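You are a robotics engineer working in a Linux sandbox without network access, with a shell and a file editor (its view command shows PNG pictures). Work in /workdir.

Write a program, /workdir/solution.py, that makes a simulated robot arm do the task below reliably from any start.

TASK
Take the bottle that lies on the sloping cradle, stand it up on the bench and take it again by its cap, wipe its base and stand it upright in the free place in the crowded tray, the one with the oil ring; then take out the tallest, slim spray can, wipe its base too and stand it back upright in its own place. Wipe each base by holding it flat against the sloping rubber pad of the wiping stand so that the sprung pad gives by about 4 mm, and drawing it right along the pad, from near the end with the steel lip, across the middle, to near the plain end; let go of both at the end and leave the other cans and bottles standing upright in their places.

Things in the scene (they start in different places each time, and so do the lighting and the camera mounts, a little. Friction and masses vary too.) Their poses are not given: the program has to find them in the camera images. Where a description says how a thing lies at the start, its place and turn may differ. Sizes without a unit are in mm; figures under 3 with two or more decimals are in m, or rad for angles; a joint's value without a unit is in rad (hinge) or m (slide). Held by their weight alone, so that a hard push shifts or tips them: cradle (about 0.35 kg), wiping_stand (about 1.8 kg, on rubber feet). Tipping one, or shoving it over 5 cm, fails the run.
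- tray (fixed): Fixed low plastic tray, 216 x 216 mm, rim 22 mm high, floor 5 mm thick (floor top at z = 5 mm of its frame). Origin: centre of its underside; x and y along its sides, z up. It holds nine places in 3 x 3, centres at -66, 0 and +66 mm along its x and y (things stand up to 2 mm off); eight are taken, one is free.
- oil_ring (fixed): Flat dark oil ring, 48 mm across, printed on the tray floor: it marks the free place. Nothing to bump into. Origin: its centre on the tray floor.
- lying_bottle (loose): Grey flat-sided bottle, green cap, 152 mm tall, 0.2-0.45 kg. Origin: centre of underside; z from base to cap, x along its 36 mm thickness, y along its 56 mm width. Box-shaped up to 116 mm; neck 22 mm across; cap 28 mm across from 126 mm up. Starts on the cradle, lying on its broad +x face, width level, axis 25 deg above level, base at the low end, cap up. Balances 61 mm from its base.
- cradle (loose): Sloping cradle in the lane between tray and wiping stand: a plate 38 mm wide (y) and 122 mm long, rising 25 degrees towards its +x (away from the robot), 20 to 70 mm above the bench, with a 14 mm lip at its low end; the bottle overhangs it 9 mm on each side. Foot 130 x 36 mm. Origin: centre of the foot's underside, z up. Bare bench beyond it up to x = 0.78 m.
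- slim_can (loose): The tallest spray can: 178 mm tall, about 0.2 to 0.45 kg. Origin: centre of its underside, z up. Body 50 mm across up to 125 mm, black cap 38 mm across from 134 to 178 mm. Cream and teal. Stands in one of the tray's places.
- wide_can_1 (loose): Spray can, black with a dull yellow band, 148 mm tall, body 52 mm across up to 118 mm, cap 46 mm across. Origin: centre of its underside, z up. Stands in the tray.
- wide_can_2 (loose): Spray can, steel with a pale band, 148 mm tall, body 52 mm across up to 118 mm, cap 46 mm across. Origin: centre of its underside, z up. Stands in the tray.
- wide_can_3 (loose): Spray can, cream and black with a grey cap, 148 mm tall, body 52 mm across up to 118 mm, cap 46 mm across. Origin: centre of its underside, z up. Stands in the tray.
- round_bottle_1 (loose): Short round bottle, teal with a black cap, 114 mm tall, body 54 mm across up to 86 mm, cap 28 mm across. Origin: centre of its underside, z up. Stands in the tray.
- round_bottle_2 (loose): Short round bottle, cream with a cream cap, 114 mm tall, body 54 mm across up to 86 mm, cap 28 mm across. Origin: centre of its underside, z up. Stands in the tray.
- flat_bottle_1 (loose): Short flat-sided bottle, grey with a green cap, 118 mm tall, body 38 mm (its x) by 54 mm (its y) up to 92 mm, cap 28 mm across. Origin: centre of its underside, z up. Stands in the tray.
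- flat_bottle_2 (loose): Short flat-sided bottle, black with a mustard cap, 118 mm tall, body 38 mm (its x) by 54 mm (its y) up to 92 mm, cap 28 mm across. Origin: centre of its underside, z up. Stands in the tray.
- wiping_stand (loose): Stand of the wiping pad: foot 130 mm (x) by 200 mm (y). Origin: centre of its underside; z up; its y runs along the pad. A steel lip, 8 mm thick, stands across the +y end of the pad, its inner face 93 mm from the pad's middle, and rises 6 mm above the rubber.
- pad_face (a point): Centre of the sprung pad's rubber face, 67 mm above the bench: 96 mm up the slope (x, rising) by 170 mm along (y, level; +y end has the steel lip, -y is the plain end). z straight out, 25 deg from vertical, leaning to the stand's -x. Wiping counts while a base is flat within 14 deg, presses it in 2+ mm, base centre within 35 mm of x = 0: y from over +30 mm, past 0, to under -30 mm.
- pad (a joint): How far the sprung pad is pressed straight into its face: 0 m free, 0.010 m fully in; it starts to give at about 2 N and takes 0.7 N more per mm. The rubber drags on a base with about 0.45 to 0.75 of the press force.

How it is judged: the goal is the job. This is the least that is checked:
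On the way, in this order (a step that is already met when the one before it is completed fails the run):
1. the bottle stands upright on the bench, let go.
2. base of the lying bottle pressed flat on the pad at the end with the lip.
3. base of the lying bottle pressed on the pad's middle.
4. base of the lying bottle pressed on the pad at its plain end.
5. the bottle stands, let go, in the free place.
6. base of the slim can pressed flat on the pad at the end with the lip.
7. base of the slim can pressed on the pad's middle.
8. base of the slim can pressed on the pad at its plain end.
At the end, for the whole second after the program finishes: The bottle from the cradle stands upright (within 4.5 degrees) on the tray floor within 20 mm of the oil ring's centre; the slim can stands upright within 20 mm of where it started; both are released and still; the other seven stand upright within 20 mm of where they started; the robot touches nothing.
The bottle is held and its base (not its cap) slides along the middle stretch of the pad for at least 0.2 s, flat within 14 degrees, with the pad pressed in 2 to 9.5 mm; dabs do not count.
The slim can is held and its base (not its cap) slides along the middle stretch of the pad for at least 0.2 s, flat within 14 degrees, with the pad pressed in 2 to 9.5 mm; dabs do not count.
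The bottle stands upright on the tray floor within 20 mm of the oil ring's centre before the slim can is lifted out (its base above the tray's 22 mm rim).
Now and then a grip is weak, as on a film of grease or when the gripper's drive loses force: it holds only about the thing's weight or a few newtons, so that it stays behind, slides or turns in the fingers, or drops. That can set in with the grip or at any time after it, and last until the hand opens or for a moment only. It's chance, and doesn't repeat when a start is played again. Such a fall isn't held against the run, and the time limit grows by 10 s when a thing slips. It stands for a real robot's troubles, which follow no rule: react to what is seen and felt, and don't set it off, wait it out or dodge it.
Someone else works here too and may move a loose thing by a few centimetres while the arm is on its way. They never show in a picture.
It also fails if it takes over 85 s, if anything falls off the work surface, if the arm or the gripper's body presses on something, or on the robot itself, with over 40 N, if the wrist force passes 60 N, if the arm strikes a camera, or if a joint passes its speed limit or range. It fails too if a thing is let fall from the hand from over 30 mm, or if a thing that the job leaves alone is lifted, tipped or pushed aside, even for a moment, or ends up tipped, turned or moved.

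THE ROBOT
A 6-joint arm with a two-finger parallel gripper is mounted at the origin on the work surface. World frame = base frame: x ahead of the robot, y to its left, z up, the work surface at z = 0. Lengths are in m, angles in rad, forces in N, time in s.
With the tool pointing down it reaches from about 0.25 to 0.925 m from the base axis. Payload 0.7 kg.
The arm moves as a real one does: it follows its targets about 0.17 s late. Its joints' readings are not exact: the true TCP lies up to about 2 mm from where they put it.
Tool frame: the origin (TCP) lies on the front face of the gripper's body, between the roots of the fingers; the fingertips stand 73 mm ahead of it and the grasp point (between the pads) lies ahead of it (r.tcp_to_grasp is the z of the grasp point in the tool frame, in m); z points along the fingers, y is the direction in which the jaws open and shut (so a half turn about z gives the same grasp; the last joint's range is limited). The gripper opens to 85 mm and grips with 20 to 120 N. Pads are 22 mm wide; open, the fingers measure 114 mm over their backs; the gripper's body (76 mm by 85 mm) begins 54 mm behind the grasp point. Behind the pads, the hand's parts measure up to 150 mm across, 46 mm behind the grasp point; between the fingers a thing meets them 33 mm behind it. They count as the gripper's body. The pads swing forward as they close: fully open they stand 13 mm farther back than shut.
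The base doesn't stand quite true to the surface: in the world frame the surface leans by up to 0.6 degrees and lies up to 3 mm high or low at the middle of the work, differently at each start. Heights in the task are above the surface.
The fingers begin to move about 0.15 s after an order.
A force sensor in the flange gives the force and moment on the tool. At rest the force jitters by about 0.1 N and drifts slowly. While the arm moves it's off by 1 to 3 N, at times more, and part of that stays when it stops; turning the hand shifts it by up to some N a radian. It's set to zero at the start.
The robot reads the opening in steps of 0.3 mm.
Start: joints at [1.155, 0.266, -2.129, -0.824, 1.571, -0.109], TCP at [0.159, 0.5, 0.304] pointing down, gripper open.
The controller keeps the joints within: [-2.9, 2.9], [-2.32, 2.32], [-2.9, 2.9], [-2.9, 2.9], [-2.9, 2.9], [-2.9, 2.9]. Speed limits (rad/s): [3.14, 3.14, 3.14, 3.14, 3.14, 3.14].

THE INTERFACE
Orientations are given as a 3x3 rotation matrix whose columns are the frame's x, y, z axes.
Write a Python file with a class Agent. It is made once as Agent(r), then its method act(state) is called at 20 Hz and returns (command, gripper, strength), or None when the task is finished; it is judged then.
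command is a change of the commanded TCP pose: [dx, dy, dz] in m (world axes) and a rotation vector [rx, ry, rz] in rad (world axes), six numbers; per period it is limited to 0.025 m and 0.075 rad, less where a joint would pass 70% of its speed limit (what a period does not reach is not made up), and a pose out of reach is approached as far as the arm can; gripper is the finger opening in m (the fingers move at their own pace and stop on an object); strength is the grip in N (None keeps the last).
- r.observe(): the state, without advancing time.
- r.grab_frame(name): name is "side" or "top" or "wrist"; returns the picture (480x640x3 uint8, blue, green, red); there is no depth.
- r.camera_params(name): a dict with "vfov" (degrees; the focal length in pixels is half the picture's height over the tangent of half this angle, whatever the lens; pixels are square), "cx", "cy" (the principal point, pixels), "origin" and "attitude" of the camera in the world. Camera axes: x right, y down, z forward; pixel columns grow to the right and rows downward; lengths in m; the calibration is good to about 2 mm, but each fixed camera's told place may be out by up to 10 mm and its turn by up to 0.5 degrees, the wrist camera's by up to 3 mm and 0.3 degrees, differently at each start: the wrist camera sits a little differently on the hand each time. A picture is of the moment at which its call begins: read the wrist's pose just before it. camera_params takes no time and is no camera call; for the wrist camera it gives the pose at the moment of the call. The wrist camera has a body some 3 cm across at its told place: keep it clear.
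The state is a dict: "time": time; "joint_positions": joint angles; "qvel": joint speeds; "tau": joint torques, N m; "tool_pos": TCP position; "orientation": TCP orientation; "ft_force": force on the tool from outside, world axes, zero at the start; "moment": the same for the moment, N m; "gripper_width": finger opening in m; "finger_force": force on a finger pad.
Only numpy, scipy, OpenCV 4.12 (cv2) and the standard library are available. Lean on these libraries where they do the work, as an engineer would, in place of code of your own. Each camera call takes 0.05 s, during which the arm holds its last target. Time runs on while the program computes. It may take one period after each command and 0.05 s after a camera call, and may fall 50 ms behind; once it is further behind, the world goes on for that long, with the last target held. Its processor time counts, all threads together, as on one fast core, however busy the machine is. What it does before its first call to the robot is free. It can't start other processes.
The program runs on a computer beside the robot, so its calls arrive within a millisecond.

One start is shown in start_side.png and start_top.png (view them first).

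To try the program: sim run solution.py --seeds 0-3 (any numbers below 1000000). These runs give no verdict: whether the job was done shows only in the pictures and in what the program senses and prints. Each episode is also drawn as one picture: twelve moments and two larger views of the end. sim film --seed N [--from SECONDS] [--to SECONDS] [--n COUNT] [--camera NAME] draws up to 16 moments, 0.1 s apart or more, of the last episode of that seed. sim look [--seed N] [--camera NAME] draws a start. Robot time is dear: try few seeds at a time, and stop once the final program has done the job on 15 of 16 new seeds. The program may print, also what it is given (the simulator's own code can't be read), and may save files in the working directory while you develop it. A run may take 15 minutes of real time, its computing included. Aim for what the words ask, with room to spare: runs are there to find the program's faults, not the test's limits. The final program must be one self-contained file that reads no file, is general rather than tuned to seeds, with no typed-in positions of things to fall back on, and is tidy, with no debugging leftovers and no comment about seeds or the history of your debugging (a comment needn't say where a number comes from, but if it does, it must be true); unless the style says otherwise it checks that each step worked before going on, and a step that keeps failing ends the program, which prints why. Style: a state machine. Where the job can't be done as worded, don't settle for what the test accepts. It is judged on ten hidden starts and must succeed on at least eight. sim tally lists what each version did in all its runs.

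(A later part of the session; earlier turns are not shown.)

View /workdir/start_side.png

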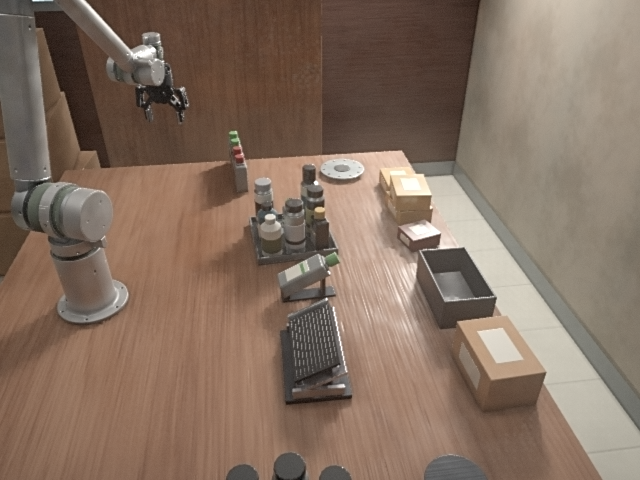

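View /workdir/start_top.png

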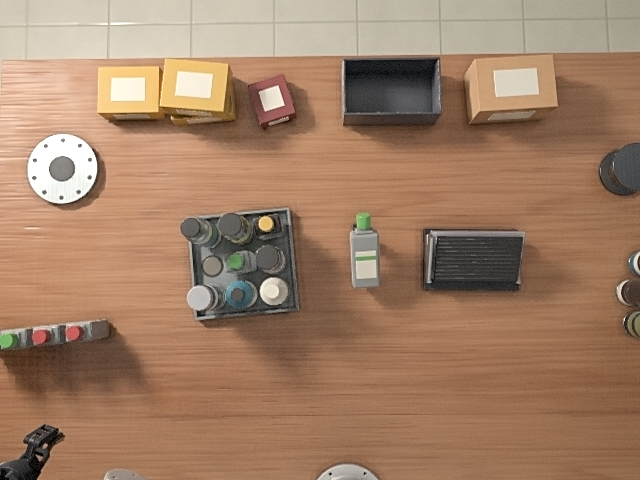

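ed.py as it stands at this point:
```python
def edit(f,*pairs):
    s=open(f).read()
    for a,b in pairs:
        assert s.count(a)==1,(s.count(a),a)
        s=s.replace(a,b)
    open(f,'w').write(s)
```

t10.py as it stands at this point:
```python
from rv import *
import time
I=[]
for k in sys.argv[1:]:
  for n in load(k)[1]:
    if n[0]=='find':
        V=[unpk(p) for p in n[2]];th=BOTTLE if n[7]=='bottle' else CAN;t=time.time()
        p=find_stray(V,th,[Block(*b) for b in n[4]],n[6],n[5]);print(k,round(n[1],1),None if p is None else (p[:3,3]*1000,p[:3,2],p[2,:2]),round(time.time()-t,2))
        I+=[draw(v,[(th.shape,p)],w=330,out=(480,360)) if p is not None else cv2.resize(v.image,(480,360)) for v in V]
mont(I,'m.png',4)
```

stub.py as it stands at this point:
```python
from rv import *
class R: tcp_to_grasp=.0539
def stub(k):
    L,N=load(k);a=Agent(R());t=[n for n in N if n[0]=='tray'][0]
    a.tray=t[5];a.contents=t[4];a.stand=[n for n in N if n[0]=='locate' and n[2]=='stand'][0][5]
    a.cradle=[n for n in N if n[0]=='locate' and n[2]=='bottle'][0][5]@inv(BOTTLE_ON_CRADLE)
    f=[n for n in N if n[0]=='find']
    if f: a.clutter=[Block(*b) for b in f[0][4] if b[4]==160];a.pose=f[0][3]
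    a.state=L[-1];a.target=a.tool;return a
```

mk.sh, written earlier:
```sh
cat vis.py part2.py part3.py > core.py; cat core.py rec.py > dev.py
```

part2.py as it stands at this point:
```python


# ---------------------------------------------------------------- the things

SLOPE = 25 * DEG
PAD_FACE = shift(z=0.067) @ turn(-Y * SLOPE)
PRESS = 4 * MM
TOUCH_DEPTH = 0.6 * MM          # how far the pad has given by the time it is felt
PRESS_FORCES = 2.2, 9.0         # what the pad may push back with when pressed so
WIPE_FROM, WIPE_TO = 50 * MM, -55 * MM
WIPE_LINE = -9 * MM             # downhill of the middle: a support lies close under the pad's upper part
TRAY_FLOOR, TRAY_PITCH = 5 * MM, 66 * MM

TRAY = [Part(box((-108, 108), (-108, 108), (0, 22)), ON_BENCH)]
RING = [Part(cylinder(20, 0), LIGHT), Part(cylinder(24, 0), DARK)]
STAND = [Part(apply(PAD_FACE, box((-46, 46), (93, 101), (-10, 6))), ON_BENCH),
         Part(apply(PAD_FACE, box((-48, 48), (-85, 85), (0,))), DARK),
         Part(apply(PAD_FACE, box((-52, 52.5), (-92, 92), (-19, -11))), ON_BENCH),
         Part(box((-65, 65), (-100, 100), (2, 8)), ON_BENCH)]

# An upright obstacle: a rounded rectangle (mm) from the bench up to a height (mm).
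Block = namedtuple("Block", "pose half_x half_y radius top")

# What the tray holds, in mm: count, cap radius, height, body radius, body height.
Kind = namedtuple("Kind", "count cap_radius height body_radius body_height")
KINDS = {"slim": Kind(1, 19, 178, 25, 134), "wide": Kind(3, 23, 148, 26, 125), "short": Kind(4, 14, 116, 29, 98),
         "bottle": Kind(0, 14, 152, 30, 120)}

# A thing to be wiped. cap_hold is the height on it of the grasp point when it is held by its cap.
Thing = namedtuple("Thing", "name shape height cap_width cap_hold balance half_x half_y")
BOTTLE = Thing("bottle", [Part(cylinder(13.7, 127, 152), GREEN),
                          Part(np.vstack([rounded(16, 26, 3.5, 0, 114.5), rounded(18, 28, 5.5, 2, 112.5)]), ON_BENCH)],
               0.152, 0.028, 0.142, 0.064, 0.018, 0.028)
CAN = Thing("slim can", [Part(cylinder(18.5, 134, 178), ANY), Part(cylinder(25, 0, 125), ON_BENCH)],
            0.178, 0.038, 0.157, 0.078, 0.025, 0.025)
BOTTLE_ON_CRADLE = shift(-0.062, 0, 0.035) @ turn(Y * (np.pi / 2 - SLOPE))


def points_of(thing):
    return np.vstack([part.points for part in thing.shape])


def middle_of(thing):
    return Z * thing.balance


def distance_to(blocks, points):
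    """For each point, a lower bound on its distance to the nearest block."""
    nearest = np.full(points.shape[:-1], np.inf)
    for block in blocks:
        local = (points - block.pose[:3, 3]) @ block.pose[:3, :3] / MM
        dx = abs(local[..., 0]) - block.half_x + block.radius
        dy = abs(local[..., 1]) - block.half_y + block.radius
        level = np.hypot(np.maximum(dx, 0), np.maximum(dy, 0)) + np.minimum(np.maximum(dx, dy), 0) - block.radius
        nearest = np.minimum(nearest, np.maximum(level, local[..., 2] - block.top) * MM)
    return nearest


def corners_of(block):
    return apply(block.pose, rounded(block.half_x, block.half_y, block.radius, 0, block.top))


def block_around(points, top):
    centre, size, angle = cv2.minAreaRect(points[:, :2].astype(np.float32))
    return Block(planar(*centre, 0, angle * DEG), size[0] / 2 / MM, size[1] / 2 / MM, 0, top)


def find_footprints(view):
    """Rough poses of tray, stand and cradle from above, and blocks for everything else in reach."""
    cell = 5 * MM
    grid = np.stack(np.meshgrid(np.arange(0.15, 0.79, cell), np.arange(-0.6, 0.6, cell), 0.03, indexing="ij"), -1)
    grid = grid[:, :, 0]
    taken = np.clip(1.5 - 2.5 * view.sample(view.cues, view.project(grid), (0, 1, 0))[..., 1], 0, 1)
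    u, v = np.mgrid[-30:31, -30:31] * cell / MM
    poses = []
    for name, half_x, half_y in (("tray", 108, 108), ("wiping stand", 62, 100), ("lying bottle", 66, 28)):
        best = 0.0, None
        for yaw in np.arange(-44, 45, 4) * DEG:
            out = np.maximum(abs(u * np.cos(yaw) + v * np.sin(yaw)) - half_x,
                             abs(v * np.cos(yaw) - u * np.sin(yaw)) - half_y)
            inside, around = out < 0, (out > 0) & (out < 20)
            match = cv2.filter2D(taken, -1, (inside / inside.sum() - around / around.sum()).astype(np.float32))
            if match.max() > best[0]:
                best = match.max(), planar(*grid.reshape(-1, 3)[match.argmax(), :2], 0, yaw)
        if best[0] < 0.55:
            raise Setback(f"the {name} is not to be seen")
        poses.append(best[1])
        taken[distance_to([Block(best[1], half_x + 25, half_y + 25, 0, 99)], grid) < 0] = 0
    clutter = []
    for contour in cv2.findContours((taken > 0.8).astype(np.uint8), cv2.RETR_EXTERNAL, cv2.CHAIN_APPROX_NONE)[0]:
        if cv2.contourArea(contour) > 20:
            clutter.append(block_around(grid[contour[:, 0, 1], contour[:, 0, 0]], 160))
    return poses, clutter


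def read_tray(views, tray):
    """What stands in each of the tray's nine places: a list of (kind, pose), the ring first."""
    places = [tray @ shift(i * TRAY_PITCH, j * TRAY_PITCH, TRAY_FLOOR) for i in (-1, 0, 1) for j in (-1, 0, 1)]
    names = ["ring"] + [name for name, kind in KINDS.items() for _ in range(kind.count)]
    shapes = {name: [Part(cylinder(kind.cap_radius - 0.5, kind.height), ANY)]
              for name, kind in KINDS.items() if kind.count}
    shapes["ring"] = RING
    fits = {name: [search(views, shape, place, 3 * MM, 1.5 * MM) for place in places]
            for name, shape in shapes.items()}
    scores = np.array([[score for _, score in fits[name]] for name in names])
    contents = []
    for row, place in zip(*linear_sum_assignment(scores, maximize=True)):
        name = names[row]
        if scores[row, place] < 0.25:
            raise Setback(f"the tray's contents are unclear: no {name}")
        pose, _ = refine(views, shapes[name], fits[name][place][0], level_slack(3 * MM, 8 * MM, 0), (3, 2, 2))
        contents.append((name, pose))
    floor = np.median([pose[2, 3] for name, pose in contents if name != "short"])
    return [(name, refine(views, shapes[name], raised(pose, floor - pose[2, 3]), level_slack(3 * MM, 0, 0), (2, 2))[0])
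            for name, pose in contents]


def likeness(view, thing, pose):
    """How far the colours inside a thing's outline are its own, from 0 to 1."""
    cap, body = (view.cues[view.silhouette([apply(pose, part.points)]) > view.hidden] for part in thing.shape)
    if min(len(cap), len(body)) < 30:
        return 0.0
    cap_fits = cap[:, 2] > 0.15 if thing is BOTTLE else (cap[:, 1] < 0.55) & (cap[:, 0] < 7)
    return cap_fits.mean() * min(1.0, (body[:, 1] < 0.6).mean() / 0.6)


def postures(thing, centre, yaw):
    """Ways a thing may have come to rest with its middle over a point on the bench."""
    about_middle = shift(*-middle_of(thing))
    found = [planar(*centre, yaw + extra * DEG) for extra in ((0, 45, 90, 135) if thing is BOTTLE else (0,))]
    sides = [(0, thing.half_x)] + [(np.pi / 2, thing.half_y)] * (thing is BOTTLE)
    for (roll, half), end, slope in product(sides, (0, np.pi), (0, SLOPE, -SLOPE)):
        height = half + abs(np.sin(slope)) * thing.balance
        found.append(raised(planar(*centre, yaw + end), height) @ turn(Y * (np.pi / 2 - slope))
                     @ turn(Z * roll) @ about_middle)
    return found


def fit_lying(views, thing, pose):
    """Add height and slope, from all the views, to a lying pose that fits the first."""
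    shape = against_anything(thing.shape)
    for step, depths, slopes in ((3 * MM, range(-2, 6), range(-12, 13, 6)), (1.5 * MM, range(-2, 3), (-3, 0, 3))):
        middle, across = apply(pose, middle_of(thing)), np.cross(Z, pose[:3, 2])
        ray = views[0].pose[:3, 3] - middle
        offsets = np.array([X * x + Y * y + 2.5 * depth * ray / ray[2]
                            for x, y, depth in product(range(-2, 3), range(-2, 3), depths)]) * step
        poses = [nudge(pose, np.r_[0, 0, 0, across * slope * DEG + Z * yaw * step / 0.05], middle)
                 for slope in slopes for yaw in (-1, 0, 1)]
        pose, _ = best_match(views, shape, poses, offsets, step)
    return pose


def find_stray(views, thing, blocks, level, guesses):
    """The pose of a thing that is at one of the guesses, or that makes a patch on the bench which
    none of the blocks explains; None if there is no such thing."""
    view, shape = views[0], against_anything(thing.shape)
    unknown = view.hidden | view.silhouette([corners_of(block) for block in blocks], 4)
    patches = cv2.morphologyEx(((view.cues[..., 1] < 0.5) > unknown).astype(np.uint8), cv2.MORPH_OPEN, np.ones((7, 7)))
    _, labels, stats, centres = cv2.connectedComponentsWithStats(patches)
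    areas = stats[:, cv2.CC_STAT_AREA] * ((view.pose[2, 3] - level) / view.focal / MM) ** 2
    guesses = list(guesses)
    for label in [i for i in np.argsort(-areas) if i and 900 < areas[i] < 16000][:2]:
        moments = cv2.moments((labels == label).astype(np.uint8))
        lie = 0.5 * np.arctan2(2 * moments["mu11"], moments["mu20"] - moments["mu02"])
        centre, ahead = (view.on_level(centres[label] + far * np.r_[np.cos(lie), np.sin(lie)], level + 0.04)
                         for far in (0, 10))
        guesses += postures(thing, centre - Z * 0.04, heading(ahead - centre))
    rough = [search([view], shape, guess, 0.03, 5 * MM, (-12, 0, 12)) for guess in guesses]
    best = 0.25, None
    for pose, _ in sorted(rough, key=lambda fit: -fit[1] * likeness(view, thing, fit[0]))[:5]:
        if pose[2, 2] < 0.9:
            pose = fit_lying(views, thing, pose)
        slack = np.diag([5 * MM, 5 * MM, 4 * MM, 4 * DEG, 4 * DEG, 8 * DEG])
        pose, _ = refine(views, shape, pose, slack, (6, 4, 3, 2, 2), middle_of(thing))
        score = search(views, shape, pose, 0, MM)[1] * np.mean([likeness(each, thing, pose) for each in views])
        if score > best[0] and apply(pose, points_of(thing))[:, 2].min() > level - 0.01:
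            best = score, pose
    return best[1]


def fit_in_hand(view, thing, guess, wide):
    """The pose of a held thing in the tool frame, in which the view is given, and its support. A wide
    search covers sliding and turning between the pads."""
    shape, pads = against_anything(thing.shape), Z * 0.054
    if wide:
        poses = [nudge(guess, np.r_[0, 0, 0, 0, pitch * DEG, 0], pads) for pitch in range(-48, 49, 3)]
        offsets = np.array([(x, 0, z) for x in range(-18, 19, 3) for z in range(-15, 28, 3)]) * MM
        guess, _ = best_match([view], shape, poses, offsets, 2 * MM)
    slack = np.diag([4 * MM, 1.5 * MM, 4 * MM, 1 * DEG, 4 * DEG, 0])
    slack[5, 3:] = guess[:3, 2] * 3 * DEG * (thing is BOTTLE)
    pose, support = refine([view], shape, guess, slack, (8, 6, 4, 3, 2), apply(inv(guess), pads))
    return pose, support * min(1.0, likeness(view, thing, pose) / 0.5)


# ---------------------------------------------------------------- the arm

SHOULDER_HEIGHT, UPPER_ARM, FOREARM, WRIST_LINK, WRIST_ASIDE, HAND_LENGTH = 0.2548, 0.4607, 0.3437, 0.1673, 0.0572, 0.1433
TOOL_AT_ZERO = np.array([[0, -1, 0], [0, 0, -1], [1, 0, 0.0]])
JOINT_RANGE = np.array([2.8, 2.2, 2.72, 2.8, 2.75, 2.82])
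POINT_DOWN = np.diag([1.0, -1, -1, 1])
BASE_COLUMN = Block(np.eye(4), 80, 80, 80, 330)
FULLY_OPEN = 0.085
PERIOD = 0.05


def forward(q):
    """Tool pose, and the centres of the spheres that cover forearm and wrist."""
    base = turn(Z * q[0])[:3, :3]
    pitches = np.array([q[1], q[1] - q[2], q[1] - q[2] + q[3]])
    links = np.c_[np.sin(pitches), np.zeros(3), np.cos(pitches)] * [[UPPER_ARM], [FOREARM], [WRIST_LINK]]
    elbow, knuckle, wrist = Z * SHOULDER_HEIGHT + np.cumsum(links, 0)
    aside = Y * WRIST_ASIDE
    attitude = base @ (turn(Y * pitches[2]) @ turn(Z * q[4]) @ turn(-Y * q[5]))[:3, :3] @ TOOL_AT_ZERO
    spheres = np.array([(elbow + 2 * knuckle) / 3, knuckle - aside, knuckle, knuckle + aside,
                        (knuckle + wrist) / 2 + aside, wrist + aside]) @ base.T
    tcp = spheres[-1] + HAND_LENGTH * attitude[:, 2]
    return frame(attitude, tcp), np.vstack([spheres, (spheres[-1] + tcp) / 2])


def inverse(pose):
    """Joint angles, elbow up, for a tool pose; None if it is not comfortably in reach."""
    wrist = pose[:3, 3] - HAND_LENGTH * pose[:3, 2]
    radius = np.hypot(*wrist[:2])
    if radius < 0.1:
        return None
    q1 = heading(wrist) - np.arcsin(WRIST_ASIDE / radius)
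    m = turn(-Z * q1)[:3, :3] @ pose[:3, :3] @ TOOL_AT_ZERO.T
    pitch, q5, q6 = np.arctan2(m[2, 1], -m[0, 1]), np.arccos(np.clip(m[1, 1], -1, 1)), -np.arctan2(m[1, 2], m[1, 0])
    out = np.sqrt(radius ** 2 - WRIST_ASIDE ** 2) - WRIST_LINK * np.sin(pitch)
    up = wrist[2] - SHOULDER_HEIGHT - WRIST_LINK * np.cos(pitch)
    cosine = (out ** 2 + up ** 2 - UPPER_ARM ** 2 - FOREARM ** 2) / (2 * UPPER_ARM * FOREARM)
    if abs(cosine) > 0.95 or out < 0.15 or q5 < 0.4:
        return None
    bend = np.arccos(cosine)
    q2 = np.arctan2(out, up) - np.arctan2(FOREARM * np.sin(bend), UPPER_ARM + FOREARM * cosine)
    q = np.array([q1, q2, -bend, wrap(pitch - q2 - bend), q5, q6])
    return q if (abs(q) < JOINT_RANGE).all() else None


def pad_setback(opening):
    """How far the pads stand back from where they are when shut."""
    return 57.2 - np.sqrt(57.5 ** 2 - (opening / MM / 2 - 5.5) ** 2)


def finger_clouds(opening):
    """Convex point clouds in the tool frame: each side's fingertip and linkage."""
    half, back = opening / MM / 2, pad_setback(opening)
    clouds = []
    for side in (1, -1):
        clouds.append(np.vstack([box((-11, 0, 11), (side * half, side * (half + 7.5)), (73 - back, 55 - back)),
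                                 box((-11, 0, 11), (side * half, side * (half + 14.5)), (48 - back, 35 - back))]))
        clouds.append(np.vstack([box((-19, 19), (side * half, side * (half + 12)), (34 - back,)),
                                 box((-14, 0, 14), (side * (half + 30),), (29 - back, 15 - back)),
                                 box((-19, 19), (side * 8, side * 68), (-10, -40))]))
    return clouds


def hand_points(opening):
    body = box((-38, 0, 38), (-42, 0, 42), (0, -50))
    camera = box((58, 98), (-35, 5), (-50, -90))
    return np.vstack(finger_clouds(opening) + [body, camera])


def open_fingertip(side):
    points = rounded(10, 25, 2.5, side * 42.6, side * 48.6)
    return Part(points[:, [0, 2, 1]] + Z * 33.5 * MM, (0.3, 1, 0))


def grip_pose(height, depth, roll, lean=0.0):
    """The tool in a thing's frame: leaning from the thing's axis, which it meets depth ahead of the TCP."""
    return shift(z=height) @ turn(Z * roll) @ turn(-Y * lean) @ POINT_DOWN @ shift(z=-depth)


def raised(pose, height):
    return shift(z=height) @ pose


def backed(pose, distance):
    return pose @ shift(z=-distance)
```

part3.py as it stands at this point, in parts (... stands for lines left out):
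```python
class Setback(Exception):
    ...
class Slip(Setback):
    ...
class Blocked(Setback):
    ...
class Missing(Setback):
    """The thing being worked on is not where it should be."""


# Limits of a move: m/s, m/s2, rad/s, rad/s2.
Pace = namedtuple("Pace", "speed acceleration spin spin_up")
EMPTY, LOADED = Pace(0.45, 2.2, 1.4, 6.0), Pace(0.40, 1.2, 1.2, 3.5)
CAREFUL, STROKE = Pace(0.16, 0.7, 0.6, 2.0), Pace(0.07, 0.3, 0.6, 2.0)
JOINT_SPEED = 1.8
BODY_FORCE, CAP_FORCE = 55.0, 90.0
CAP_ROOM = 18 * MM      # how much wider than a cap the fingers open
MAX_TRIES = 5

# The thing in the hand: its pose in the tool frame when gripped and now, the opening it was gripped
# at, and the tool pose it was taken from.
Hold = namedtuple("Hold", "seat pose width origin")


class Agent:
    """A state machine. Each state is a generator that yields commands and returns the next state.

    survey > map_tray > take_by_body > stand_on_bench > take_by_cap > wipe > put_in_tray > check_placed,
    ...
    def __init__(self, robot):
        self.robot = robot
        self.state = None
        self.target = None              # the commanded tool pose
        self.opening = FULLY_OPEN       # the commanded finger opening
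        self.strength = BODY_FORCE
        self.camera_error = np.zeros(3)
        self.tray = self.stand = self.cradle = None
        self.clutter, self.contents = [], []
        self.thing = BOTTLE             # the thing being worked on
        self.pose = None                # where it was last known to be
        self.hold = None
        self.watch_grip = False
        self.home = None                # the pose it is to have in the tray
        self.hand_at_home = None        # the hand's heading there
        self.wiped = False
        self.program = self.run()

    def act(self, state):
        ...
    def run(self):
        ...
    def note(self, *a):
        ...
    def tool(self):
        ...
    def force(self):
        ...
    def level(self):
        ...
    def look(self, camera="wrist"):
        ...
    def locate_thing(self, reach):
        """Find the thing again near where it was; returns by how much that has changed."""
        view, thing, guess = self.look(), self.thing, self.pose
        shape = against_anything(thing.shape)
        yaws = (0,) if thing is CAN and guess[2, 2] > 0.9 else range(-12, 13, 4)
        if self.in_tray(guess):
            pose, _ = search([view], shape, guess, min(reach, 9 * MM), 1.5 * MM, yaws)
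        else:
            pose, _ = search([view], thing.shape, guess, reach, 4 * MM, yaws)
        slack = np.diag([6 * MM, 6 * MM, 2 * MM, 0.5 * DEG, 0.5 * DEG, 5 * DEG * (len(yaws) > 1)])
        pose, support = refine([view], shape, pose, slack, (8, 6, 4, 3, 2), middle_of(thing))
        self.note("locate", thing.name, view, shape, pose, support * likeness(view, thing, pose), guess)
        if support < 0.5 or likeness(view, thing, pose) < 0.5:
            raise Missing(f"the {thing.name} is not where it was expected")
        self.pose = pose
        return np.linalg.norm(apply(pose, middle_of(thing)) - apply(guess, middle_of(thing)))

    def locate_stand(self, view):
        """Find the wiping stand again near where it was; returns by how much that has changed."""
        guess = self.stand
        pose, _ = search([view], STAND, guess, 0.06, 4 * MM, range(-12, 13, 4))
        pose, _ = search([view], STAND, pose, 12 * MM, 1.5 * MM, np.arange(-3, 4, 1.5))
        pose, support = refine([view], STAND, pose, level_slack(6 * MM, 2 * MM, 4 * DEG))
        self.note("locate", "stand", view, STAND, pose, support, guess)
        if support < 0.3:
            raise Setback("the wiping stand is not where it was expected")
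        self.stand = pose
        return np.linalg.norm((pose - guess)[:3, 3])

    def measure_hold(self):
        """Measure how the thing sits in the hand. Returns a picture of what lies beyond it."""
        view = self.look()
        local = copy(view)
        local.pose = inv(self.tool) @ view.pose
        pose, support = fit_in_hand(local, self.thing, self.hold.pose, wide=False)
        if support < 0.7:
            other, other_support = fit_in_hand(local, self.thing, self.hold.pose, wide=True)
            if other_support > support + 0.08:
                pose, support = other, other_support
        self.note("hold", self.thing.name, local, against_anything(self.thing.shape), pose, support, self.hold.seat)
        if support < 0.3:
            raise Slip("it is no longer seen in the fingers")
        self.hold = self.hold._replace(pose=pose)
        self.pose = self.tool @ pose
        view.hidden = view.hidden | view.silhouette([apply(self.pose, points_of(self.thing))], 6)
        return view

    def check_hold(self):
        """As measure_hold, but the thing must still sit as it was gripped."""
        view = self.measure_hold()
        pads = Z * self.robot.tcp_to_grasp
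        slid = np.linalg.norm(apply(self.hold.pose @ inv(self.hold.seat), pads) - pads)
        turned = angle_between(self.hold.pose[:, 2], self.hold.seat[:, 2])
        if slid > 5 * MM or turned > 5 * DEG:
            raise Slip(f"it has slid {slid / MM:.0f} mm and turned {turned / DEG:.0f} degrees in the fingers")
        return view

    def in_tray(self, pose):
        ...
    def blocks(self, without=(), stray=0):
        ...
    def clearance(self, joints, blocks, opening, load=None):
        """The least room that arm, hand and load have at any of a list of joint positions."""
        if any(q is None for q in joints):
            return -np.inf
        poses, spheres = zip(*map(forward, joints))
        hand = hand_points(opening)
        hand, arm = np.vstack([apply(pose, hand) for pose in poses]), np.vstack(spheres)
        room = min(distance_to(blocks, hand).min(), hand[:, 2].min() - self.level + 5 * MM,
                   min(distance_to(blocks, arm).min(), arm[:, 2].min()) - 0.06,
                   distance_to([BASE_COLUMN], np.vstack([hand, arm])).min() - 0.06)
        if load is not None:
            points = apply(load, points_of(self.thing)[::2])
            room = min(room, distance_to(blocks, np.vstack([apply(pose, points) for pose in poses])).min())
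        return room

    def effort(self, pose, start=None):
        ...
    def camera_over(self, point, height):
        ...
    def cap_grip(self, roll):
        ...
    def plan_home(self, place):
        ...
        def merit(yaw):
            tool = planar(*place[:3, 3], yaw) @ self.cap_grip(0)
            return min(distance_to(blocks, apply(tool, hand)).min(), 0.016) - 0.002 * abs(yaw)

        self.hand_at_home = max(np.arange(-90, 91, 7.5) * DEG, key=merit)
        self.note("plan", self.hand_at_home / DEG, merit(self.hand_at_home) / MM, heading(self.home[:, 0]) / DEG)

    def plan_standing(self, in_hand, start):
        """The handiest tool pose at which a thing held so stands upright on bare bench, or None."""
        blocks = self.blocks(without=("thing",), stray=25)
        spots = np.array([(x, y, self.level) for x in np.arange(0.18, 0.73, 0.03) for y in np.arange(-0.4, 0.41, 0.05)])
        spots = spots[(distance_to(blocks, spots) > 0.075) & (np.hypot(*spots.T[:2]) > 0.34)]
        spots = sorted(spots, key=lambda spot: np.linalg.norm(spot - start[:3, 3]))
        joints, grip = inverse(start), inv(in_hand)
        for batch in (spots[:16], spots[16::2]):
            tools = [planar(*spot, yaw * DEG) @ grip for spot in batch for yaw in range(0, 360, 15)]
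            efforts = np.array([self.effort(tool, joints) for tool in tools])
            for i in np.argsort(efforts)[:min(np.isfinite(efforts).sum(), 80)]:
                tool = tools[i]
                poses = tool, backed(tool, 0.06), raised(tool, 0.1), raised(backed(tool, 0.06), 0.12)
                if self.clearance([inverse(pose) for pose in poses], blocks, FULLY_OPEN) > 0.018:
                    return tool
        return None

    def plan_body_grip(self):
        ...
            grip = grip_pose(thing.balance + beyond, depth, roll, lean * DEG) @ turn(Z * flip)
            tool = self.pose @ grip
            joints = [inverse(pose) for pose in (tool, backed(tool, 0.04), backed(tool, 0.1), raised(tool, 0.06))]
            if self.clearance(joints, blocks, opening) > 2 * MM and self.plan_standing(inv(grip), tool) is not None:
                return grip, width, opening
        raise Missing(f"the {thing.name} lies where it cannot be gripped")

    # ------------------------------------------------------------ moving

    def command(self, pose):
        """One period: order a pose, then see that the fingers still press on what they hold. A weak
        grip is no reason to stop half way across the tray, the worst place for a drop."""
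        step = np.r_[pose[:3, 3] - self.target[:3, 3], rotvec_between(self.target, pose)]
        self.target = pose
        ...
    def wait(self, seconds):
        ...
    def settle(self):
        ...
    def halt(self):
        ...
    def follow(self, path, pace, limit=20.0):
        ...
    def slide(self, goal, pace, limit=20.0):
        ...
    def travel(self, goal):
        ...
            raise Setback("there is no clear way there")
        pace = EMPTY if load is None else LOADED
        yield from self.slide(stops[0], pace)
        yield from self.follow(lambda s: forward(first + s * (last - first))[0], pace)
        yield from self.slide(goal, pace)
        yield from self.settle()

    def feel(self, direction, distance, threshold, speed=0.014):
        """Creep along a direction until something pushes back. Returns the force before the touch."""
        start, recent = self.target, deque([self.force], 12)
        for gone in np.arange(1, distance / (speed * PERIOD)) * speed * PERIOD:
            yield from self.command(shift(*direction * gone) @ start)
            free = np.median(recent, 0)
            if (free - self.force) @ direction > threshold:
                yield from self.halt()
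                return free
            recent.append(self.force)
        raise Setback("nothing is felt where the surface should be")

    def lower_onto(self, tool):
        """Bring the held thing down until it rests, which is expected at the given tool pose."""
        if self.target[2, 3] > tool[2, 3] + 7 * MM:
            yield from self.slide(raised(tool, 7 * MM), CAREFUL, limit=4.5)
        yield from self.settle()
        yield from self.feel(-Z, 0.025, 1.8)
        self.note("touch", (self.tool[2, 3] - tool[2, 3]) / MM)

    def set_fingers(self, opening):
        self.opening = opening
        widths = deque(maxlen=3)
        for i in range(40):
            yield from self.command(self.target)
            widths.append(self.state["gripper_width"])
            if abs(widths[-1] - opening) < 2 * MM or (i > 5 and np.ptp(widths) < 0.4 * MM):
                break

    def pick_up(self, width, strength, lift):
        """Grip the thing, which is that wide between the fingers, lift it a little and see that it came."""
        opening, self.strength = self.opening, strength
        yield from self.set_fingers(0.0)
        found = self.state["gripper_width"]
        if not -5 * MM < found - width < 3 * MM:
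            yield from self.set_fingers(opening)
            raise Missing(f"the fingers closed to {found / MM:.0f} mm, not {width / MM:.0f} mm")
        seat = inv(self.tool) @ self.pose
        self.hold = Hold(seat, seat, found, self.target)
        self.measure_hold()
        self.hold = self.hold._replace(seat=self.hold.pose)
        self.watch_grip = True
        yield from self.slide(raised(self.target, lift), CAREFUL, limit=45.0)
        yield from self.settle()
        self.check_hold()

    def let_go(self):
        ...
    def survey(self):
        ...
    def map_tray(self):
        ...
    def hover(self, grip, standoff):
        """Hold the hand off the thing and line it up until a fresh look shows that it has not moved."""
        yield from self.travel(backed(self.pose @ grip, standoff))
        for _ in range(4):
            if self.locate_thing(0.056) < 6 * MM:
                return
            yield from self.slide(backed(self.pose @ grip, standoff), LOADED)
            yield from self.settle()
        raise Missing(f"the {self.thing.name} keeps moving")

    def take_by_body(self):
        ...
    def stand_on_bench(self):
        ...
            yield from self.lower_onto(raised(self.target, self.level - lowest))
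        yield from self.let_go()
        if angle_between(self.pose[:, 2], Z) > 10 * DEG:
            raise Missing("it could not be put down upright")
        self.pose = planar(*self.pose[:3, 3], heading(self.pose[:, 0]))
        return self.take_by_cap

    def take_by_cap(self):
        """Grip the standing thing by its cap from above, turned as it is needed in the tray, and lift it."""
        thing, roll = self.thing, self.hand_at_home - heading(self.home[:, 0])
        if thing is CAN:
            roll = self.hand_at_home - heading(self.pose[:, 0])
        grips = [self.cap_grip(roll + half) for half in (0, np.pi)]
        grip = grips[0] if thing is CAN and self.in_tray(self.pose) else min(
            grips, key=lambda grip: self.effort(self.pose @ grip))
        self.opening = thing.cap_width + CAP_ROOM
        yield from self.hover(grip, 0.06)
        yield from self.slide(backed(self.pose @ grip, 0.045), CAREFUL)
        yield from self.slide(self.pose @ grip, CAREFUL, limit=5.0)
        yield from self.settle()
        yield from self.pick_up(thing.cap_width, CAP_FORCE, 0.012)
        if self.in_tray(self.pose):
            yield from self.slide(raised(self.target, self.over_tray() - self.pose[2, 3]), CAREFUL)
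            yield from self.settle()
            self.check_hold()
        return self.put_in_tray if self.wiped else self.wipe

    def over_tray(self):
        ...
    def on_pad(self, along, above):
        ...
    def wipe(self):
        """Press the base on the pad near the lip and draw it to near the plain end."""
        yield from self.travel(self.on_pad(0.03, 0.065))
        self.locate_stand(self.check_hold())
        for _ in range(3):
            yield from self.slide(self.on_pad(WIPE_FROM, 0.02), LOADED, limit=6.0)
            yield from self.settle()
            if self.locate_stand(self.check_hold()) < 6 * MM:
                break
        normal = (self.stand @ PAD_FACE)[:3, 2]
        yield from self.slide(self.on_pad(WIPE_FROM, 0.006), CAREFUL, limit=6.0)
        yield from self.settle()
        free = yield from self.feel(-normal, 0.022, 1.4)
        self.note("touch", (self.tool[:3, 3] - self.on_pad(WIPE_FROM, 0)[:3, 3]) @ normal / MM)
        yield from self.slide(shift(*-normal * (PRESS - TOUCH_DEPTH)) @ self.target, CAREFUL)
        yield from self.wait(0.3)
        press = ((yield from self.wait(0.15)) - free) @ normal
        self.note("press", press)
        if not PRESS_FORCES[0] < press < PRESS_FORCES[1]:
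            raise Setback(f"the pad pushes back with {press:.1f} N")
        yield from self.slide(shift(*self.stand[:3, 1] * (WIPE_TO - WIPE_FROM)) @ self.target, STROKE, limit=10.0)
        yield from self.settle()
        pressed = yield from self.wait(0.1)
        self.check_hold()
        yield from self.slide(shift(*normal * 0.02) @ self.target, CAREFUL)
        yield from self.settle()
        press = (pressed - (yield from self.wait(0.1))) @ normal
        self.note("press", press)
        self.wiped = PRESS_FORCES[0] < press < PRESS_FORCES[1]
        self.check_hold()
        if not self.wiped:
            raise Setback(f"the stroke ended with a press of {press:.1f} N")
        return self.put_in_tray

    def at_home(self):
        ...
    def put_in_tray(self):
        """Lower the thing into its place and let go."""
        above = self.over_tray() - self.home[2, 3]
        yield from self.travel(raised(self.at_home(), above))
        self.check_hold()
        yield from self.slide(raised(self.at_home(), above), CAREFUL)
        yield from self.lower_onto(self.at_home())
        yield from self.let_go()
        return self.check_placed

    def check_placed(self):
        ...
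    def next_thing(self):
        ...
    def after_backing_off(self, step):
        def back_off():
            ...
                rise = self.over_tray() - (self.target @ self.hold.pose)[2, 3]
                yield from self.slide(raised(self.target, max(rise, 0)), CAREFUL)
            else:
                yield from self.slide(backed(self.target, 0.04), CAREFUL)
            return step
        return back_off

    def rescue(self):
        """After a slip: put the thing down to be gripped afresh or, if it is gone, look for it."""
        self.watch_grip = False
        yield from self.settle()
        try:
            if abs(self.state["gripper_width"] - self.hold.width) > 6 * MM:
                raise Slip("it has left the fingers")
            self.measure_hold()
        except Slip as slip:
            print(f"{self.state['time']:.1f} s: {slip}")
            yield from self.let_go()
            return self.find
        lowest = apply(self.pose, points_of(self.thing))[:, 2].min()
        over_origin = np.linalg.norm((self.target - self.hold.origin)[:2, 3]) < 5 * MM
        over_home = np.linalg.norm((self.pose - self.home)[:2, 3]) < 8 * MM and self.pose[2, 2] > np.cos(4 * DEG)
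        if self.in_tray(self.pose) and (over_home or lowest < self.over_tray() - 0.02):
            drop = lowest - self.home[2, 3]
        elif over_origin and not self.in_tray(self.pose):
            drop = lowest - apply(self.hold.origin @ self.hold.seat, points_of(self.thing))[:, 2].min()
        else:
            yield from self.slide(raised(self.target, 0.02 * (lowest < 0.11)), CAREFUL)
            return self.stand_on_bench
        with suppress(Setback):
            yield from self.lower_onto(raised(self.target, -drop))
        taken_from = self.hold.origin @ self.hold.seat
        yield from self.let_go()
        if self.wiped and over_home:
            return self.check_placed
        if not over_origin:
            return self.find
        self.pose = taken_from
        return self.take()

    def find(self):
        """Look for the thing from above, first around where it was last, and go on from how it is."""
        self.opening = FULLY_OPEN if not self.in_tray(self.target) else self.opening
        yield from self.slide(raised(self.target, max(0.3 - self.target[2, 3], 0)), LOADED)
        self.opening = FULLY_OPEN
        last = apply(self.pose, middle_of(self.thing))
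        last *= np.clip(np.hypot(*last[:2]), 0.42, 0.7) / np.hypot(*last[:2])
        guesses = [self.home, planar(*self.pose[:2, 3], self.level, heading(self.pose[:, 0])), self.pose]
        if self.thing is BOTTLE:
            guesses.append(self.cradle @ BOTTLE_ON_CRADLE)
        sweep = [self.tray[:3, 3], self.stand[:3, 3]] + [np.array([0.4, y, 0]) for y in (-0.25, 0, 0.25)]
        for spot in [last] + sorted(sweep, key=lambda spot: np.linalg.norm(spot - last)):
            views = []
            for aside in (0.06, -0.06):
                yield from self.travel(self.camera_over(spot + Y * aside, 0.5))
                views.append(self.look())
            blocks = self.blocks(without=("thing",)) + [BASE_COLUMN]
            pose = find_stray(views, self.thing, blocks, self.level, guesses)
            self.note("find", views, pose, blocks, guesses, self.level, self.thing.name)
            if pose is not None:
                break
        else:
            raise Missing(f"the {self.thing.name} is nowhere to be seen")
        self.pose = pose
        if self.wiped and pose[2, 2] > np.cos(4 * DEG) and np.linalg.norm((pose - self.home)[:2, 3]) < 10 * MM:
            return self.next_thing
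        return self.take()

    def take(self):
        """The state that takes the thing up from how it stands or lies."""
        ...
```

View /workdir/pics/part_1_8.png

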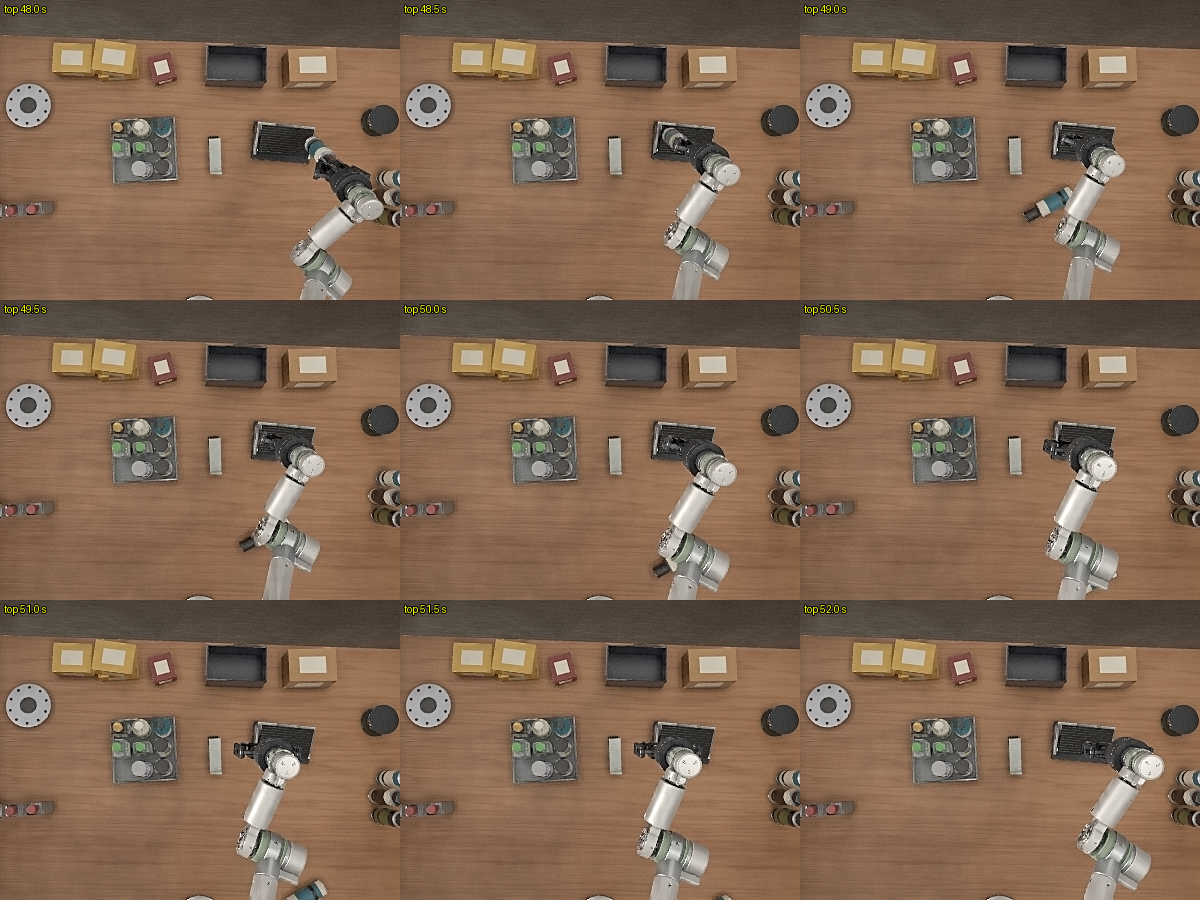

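```bash
cd /workdir; python3 - <<'E'
from ed import edit
def between(f,a,b,new):
    s=open(f).read();i=s.index(a);j=s.index(b,i);open(f,'w').write(s[:i]+new+s[j:])
edit('part2.py',
("TOUCH_DEPTH = 0.6 * MM ","TOUCH_DEPTH = 0.3 * MM "),
("np.array([2.8, 2.2, 2.72, 2.8, 2.75, 2.82])","np.array([2.8, 2.2, 2.75, 2.5, 2.75, 2.82])"),
("""        if score > best[0] and apply(pose, points_of(thing))[:, 2].min() > level - 0.01:
""","""        points = apply(pose, points_of(thing))
        core = apply(pose, np.outer(np.linspace(0.02, thing.height - 0.01, 8), Z))
        if score > best[0] and points[:, 2].min() > level - 0.01 and distance_to(blocks, core).min() > -8 * MM:
"""),
("best = 0.25, None","best = 0.3, None"),
("def middle_of(","""def lowest_point(thing, pose):
    return apply(pose, points_of(thing))[:, 2].min()


def middle_of("""),
("""        points = apply(pose, points_of(thing))
        core""","        core"),
("points[:, 2].min() > level - 0.01","lowest_point(thing, pose) > level - 0.01"),
)
edit('part3.py',
("""at, and the tool pose it was taken from.
Hold = namedtuple("Hold", "seat pose width origin")""","""at, the tool pose it was taken from, and whether the camera still finds it there.
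Hold = namedtuple("Hold", "seat pose width origin seen")"""),
("Hold(seat, seat, found, self.target)","Hold(seat, seat, found, self.target, True)"),
("""        if support < 0.3:
            raise Slip("it is no longer seen in the fingers")
        self.hold = self.hold._replace(pose=pose)
        self.pose = self.tool @ pose
""","""        seen = support > 0.3
        self.hold = self.hold._replace(pose=pose if seen else self.hold.pose, seen=seen)
        self.pose = self.tool @ self.hold.pose
"""),
("""        pads = Z * self.robot.tcp_to_grasp
""","""        if not self.hold.seen:
            raise Slip("it is no longer seen in the fingers")
        pads = Z * self.robot.tcp_to_grasp
"""),
("""            room = min(room, distance_to(blocks, np.vstack([apply(pose, points) for pose in poses])).min())
""","""            points = np.vstack([apply(pose, points) for pose in poses])
            room = min(room, distance_to(blocks, points).min(), points[:, 2].min() - self.level)
"""),
("slack = np.diag([6 * MM, 6 * MM, 2 * MM,","slack = np.diag([6 * MM, 6 * MM, 3 * MM,"),
("""        yield from self.travel(self.on_pad(0.03, 0.065))
        self.locate_stand(self.check_hold())
        for _ in range(3):
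            yield from self.slide(self.on_pad(WIPE_FROM, 0.02), LOADED, limit=6.0)
            yield from self.settle()
            if self.locate_stand(self.check_hold()) < 6 * MM:
                break
""","""        for _ in range(4):
            yield from self.travel(self.on_pad(WIPE_FROM, 0.05))
            if self.locate_stand(self.check_hold()) < 8 * MM:
                break
        else:
            raise Setback("the wiping stand keeps moving")
"""),
("Pace(0.07, 0.3, 0.6, 2.0)","Pace(0.08, 0.35, 0.6, 2.0)"),
("self.lower_onto(self.at_home())","self.lower_onto(self.at_home(), 8 * MM)"),
("self.hover(grip, 0.06)","self.hover(grip, backed, 0.06)"),
)
between('part3.py','    def plan_standing','    # ------------------------------------------------------------ moving','''    def plan_putting(self, grip, start, rest, then=None):
        """The handiest tool pose at which a thing in this grip rests on bare bench in the given posture, and
        from where the grip then, if any, is within easy reach. None if there is no such pose."""
        blocks = self.blocks(without=("thing",), stray=25)
        spots = np.array([(x, y, self.level) for x in np.arange(0.18, 0.73, 0.03) for y in np.arange(-0.4, 0.41, 0.05)])
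        room = 0.075 if then is None else 0.1
        spots = spots[(distance_to(blocks, spots) > room) & (np.hypot(*spots.T[:2]) > 0.35)]
        spots = sorted(spots, key=lambda spot: np.linalg.norm(spot - start[:3, 3]))
        joints = inverse(start)
        for batch in (spots[:16], spots[16::2]):
            places = [planar(*spot, yaw * DEG) @ rest for spot in batch for yaw in range(0, 360, 15)]
            efforts = np.array([self.effort(place @ grip, joints) for place in places])
            if then is not None:
                efforts += [self.effort(place @ then, joints) for place in places]
            for i in np.argsort(efforts)[:min(np.isfinite(efforts).sum(), 80)]:
                tool = places[i] @ grip
                poses = [tool, backed(tool, 0.065), raised(tool, 0.1), raised(backed(tool, 0.065), 0.12)]
                if then is not None:
                    poses += [raised(places[i] @ then, height) for height in (0.02, 0.1)]
                if self.clearance([inverse(pose) for pose in poses], blocks, FULLY_OPEN) > (0.018 if then is None else 0):
                    return tool
        return None

    def plan_standing(self, grip, start):
        return self.plan_putting(grip, start, np.eye(4))

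    def plan_laying(self, grip, start):
        """Where to lay a thing that cannot be stood up from this grip, to be gripped better there."""
        roll = heading(grip[:, 2])
        rest = turn(Y * np.pi / 2) @ turn(-Z * roll) @ shift(*-middle_of(self.thing))
        rest = raised(rest, -lowest_point(self.thing, rest))
        return self.plan_putting(grip, start, rest, grip_pose(self.thing.balance, 0.062, roll, 65 * DEG))

    def plan_body_grip(self):
        """A grip from above across the lying thing, if possible one from which it can be stood up, the
        width it closes on and the opening to come in with."""
        thing, blocks = self.thing, self.blocks(without=("thing",))
        roll = heading(-self.pose[2, :2])
        width, depth = 2 * thing.half_y, 0.056
        if thing is BOTTLE:
            quarter = round(roll / (np.pi / 2))
            roll = quarter * np.pi / 2
            width, depth = (2 * thing.half_x, 0.067) if quarter % 2 else (width, 0.061)
        opening = min(width + 0.03, FULLY_OPEN)
        to_stand = product((65, 78), (0, 0.018, 0.036), (0, np.pi))
        to_move = product((90, 105, 120, 70), (0, -0.025, 0.025), (0, np.pi))
        for options, plan in ((to_stand, self.plan_standing), (to_move, self.plan_laying)):
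            for lean, beyond, flip in options:
                grip = grip_pose(thing.balance + beyond, depth, roll, lean * DEG) @ turn(Z * flip)
                tool = self.pose @ grip
                joints = [inverse(raised(tool, height)) for height in (0, 0.04, 0.1)]
                if self.clearance(joints, blocks, opening) > 2 * MM and plan(grip, tool) is not None:
                    return grip, width, opening
        raise Missing(f"the {thing.name} lies where it cannot be gripped")

''')
between('part3.py','    def lower_onto','    def set_fingers','''    def lower_onto(self, tool, doubt):
        """Bring the held thing down until it rests, which is expected within doubt of the given tool pose."""
        if self.target[2, 3] > tool[2, 3] + doubt:
            yield from self.slide(raised(tool, doubt), CAREFUL, limit=4.5)
        yield from self.settle()
        yield from self.feel(-Z, 2 * doubt + 0.01, 1.8, np.clip(1.5 * doubt, 0.014, 0.028))
        self.note("touch", (self.tool[2, 3] - tool[2, 3]) / MM)

''')
between('part3.py','    def hover','    def take_by_cap','''    def hover(self, grip, away, standoff):
        """Hold the hand off the thing and line it up until a fresh look shows that it has not moved."""
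        yield from self.travel(away(self.pose @ grip, standoff))
        for _ in range(4):
            if self.locate_thing(0.056) < 7 * MM:
                return
            yield from self.slide(away(self.pose @ grip, standoff), LOADED)
            yield from self.settle()
        raise Missing(f"the {self.thing.name} keeps moving")

    def take_by_body(self):
        """Grip the lying thing across its body, near where it balances, and lift it."""
        grip, width, self.opening = self.plan_body_grip()
        cradle = inv(self.pose) @ self.cradle
        on_cradle = self.thing is BOTTLE and np.linalg.norm((cradle @ BOTTLE_ON_CRADLE)[:3, 3]) < 5 * MM
        yield from self.hover(grip, raised, 0.095)
        if on_cradle:
            self.cradle = self.pose @ cradle
        yield from self.slide(raised(self.pose @ grip, 0.045), LOADED)
        yield from self.slide(self.pose @ grip, CAREFUL, limit=7.0)
        yield from self.settle()
        yield from self.pick_up(width, BODY_FORCE if self.thing is BOTTLE else ROUND_FORCE, 0.018)
        return self.stand_on_bench

    def stand_on_bench(self):
        """Turn the held thing upright over bare bench, set it down and let go. Where the grip does not
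        allow that, it is laid down to be taken again."""
        for _ in range(3):
            grip = inv(self.hold.pose)
            tool = self.plan_standing(grip, self.target)
            tool = self.plan_laying(grip, self.target) if tool is None else tool
            if tool is None:
                break
            yield from self.travel(raised(tool, 0.025 if self.hold.seen else 0.09))
            self.measure_hold()
            if angle_between(self.hold.pose[:, 2], grip[2]) < 6 * DEG:
                break
        self.watch_grip = False
        height = lowest_point(self.thing, self.target @ self.hold.pose) - self.level
        with suppress(Blocked):
            yield from self.lower_onto(raised(self.target, -height), 0.012 if self.hold.seen else 0.08)
        yield from self.let_go()
        if 10 * DEG < angle_between(self.pose[:, 2], Z) < 80 * DEG:
            raise Missing("it has toppled on being put down")
        return self.take(10 * DEG)

''')
between('part3.py','    def rescue','    def find(','''    def rescue(self):
        """After a slip: put the thing down to be gripped afresh or, if it is gone, look for it."""
        self.watch_grip = False
        yield from self.settle()
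        pinch = self.state["finger_force"]
        yield from self.wait(0.1)
        held = max(pinch, self.state["finger_force"]) > 0.3 and self.state["gripper_width"] > 0.012
        if held:
            self.measure_hold()
        self.pose = self.tool @ self.hold.pose
        taken_from, lowest = self.hold.origin @ self.hold.seat, lowest_point(self.thing, self.pose)
        over_origin = np.linalg.norm((self.target - self.hold.origin)[:2, 3]) < 8 * MM
        over_home = np.linalg.norm((self.pose - self.home)[:2, 3]) < 8 * MM and self.pose[2, 2] > np.cos(4 * DEG)
        if held:
            if self.in_tray(self.pose) and (over_home or lowest < self.over_tray() - 0.03):
                height = lowest - self.home[2, 3]
            elif over_origin and not self.in_tray(self.pose):
                height = lowest - lowest_point(self.thing, taken_from)
            else:
                yield from self.slide(raised(self.target, 0.02 * (lowest < 0.11)), CAREFUL)
                return self.stand_on_bench
            with suppress(Setback):
                yield from self.lower_onto(raised(self.target, -height), 0.01 if self.hold.seen else 0.03)
        yield from self.let_go()
        if self.wiped and over_home:
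            self.pose = planar(*self.home[:3, 3], heading(self.pose[:, 0]))
            return self.check_placed
        if over_origin:
            self.pose = taken_from
            return self.take(4 * DEG)
        return self.find

''')
edit('part3.py',
("""        return self.take()

    def take(self):
        \"\"\"The state that takes the thing up from how it stands or lies.\"\"\"
        if self.pose[2, 2] > np.cos(4 * DEG):""","""        return self.take(4 * DEG)

    def take(self, upright):
        \"\"\"The state that takes the thing up from how it is. A tilt under upright is taken as none.\"\"\"
        if self.pose[2, 2] > np.cos(upright):"""),
("BODY_FORCE, CAP_FORCE = 55.0, 90.0","FLAT_FORCE, ROUND_FORCE = 55.0, 90.0    # grip on flat sides and on round ones"),
("self.strength = BODY_FORCE","self.strength = FLAT_FORCE"),("BODY_FORCE if","FLAT_FORCE if"),("CAP_FORCE","ROUND_FORCE"),
("def feel(self, direction, distance, threshold, speed=0.014)","def feel(self, direction, distance, threshold, speed)"),
("self.feel(-normal, 0.022, 1.4)","self.feel(-normal, 0.022, 1.4, 0.014)"),
)
E
sh mk.sh; python3 t10.py 40917 18229 7483 5831 50864; cat > t12.py <<'E'
from stub import *
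import time
rng=np.random.default_rng(0)
for k in (7483,40917):
  a=stub(k);C=Counter();bad=[];T=[]
  for i in range(60):
    a.thing=th=(BOTTLE,CAN)[i%2];a.hold=None
    x,y,yaw=rng.uniform(.28,.7),rng.uniform(-.38,.38),rng.uniform(-np.pi,np.pi)
    if i%3==0: x,y,_=apply(a.stand,[rng.uniform(-.2,-.14),rng.uniform(-.08,.08),0]);yaw=np.pi+rng.normal()*.4
    a.pose=planar(x,y,a.level+th.half_x,yaw)@turn(Y*np.pi/2)@shift(*-middle_of(th))
    if distance_to(a.blocks(('thing',)),apply(a.pose,points_of(th))).min()<0: continue
    t=time.time()
    try:
        g,_,_=a.plan_body_grip();T.append(time.time()-t);C['direct' if a.plan_standing(g,a.pose@g) is not None else 'lay']+=1
    except Missing: C['none']+=1;bad.append(np.round([x,y,yaw/DEG],2).tolist())
  print(C,bad,np.mean(T),np.max(T))
E
python3 t12.py
```

```text
40917 13.3 None 0.38
40917 17.1 None 0.34
40917 35.4 (array([ 326.08, -250.79,   -2.  ]), array([0.02, 0.  , 1.  ]), array([-0.01,  0.01])) 0.28
40917 42.5 (array([ 324.26, -248.25,   -2.28]), array([0.02, 0.  , 1.  ]), array([-0.01,  0.01])) 0.28
18229 46.2 (array([ 496.67, -243.  ,   28.46]), array([-1.  , -0.06,  0.02]), array([-1., -0.])) 0.6
18229 61.6 (array([ 305.3 , -293.71,   32.5 ]), array([-0.73, -0.68, -0.  ]), array([-1.,  0.])) 0.51
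7483 27.6 (array([481.04, 155.91,  18.86]), array([-0.96, -0.29,  0.01]), array([-1.  ,  0.03])) 0.86
7483 30.8 (array([480.62, 156.55,  18.02]), array([-0.96, -0.29,  0.03]), array([-1., -0.])) 0.79
7483 34.3 (array([480.63, 156.38,  16.86]), array([-0.96, -0.29,  0.04]), array([-1.  , -0.01])) 0.85
7483 37.7 (array([480.7 , 156.41,  17.68]), array([-0.96, -0.29,  0.03]), array([-1.  , -0.01])) 0.76
7483 40.9 (array([480.82, 156.47,  17.46]), array([-0.96, -0.29,  0.03]), array([-1.  , -0.01])) 0.57
5831 52.5 None 0.08
5831 56.5 None 0.06
5831 61.1 None 0.06
5831 65.0 None 0.07
5831 69.0 None 0.06
50864 13.4 (array([414.95, 118.31,  12.21]), array([ 0.99, -0.16,  0.04]), array([-1.  , -0.02])) 0.58
Counter({'direct': 25, 'lay': 15, 'none': 1}) [[0.53, -0.12, -39.02]] 0.1280505120754242 0.6975274085998535
Counter({'direct': 28, 'lay': 7}) [] 0.06460285186767578 0.3004300594329834
```

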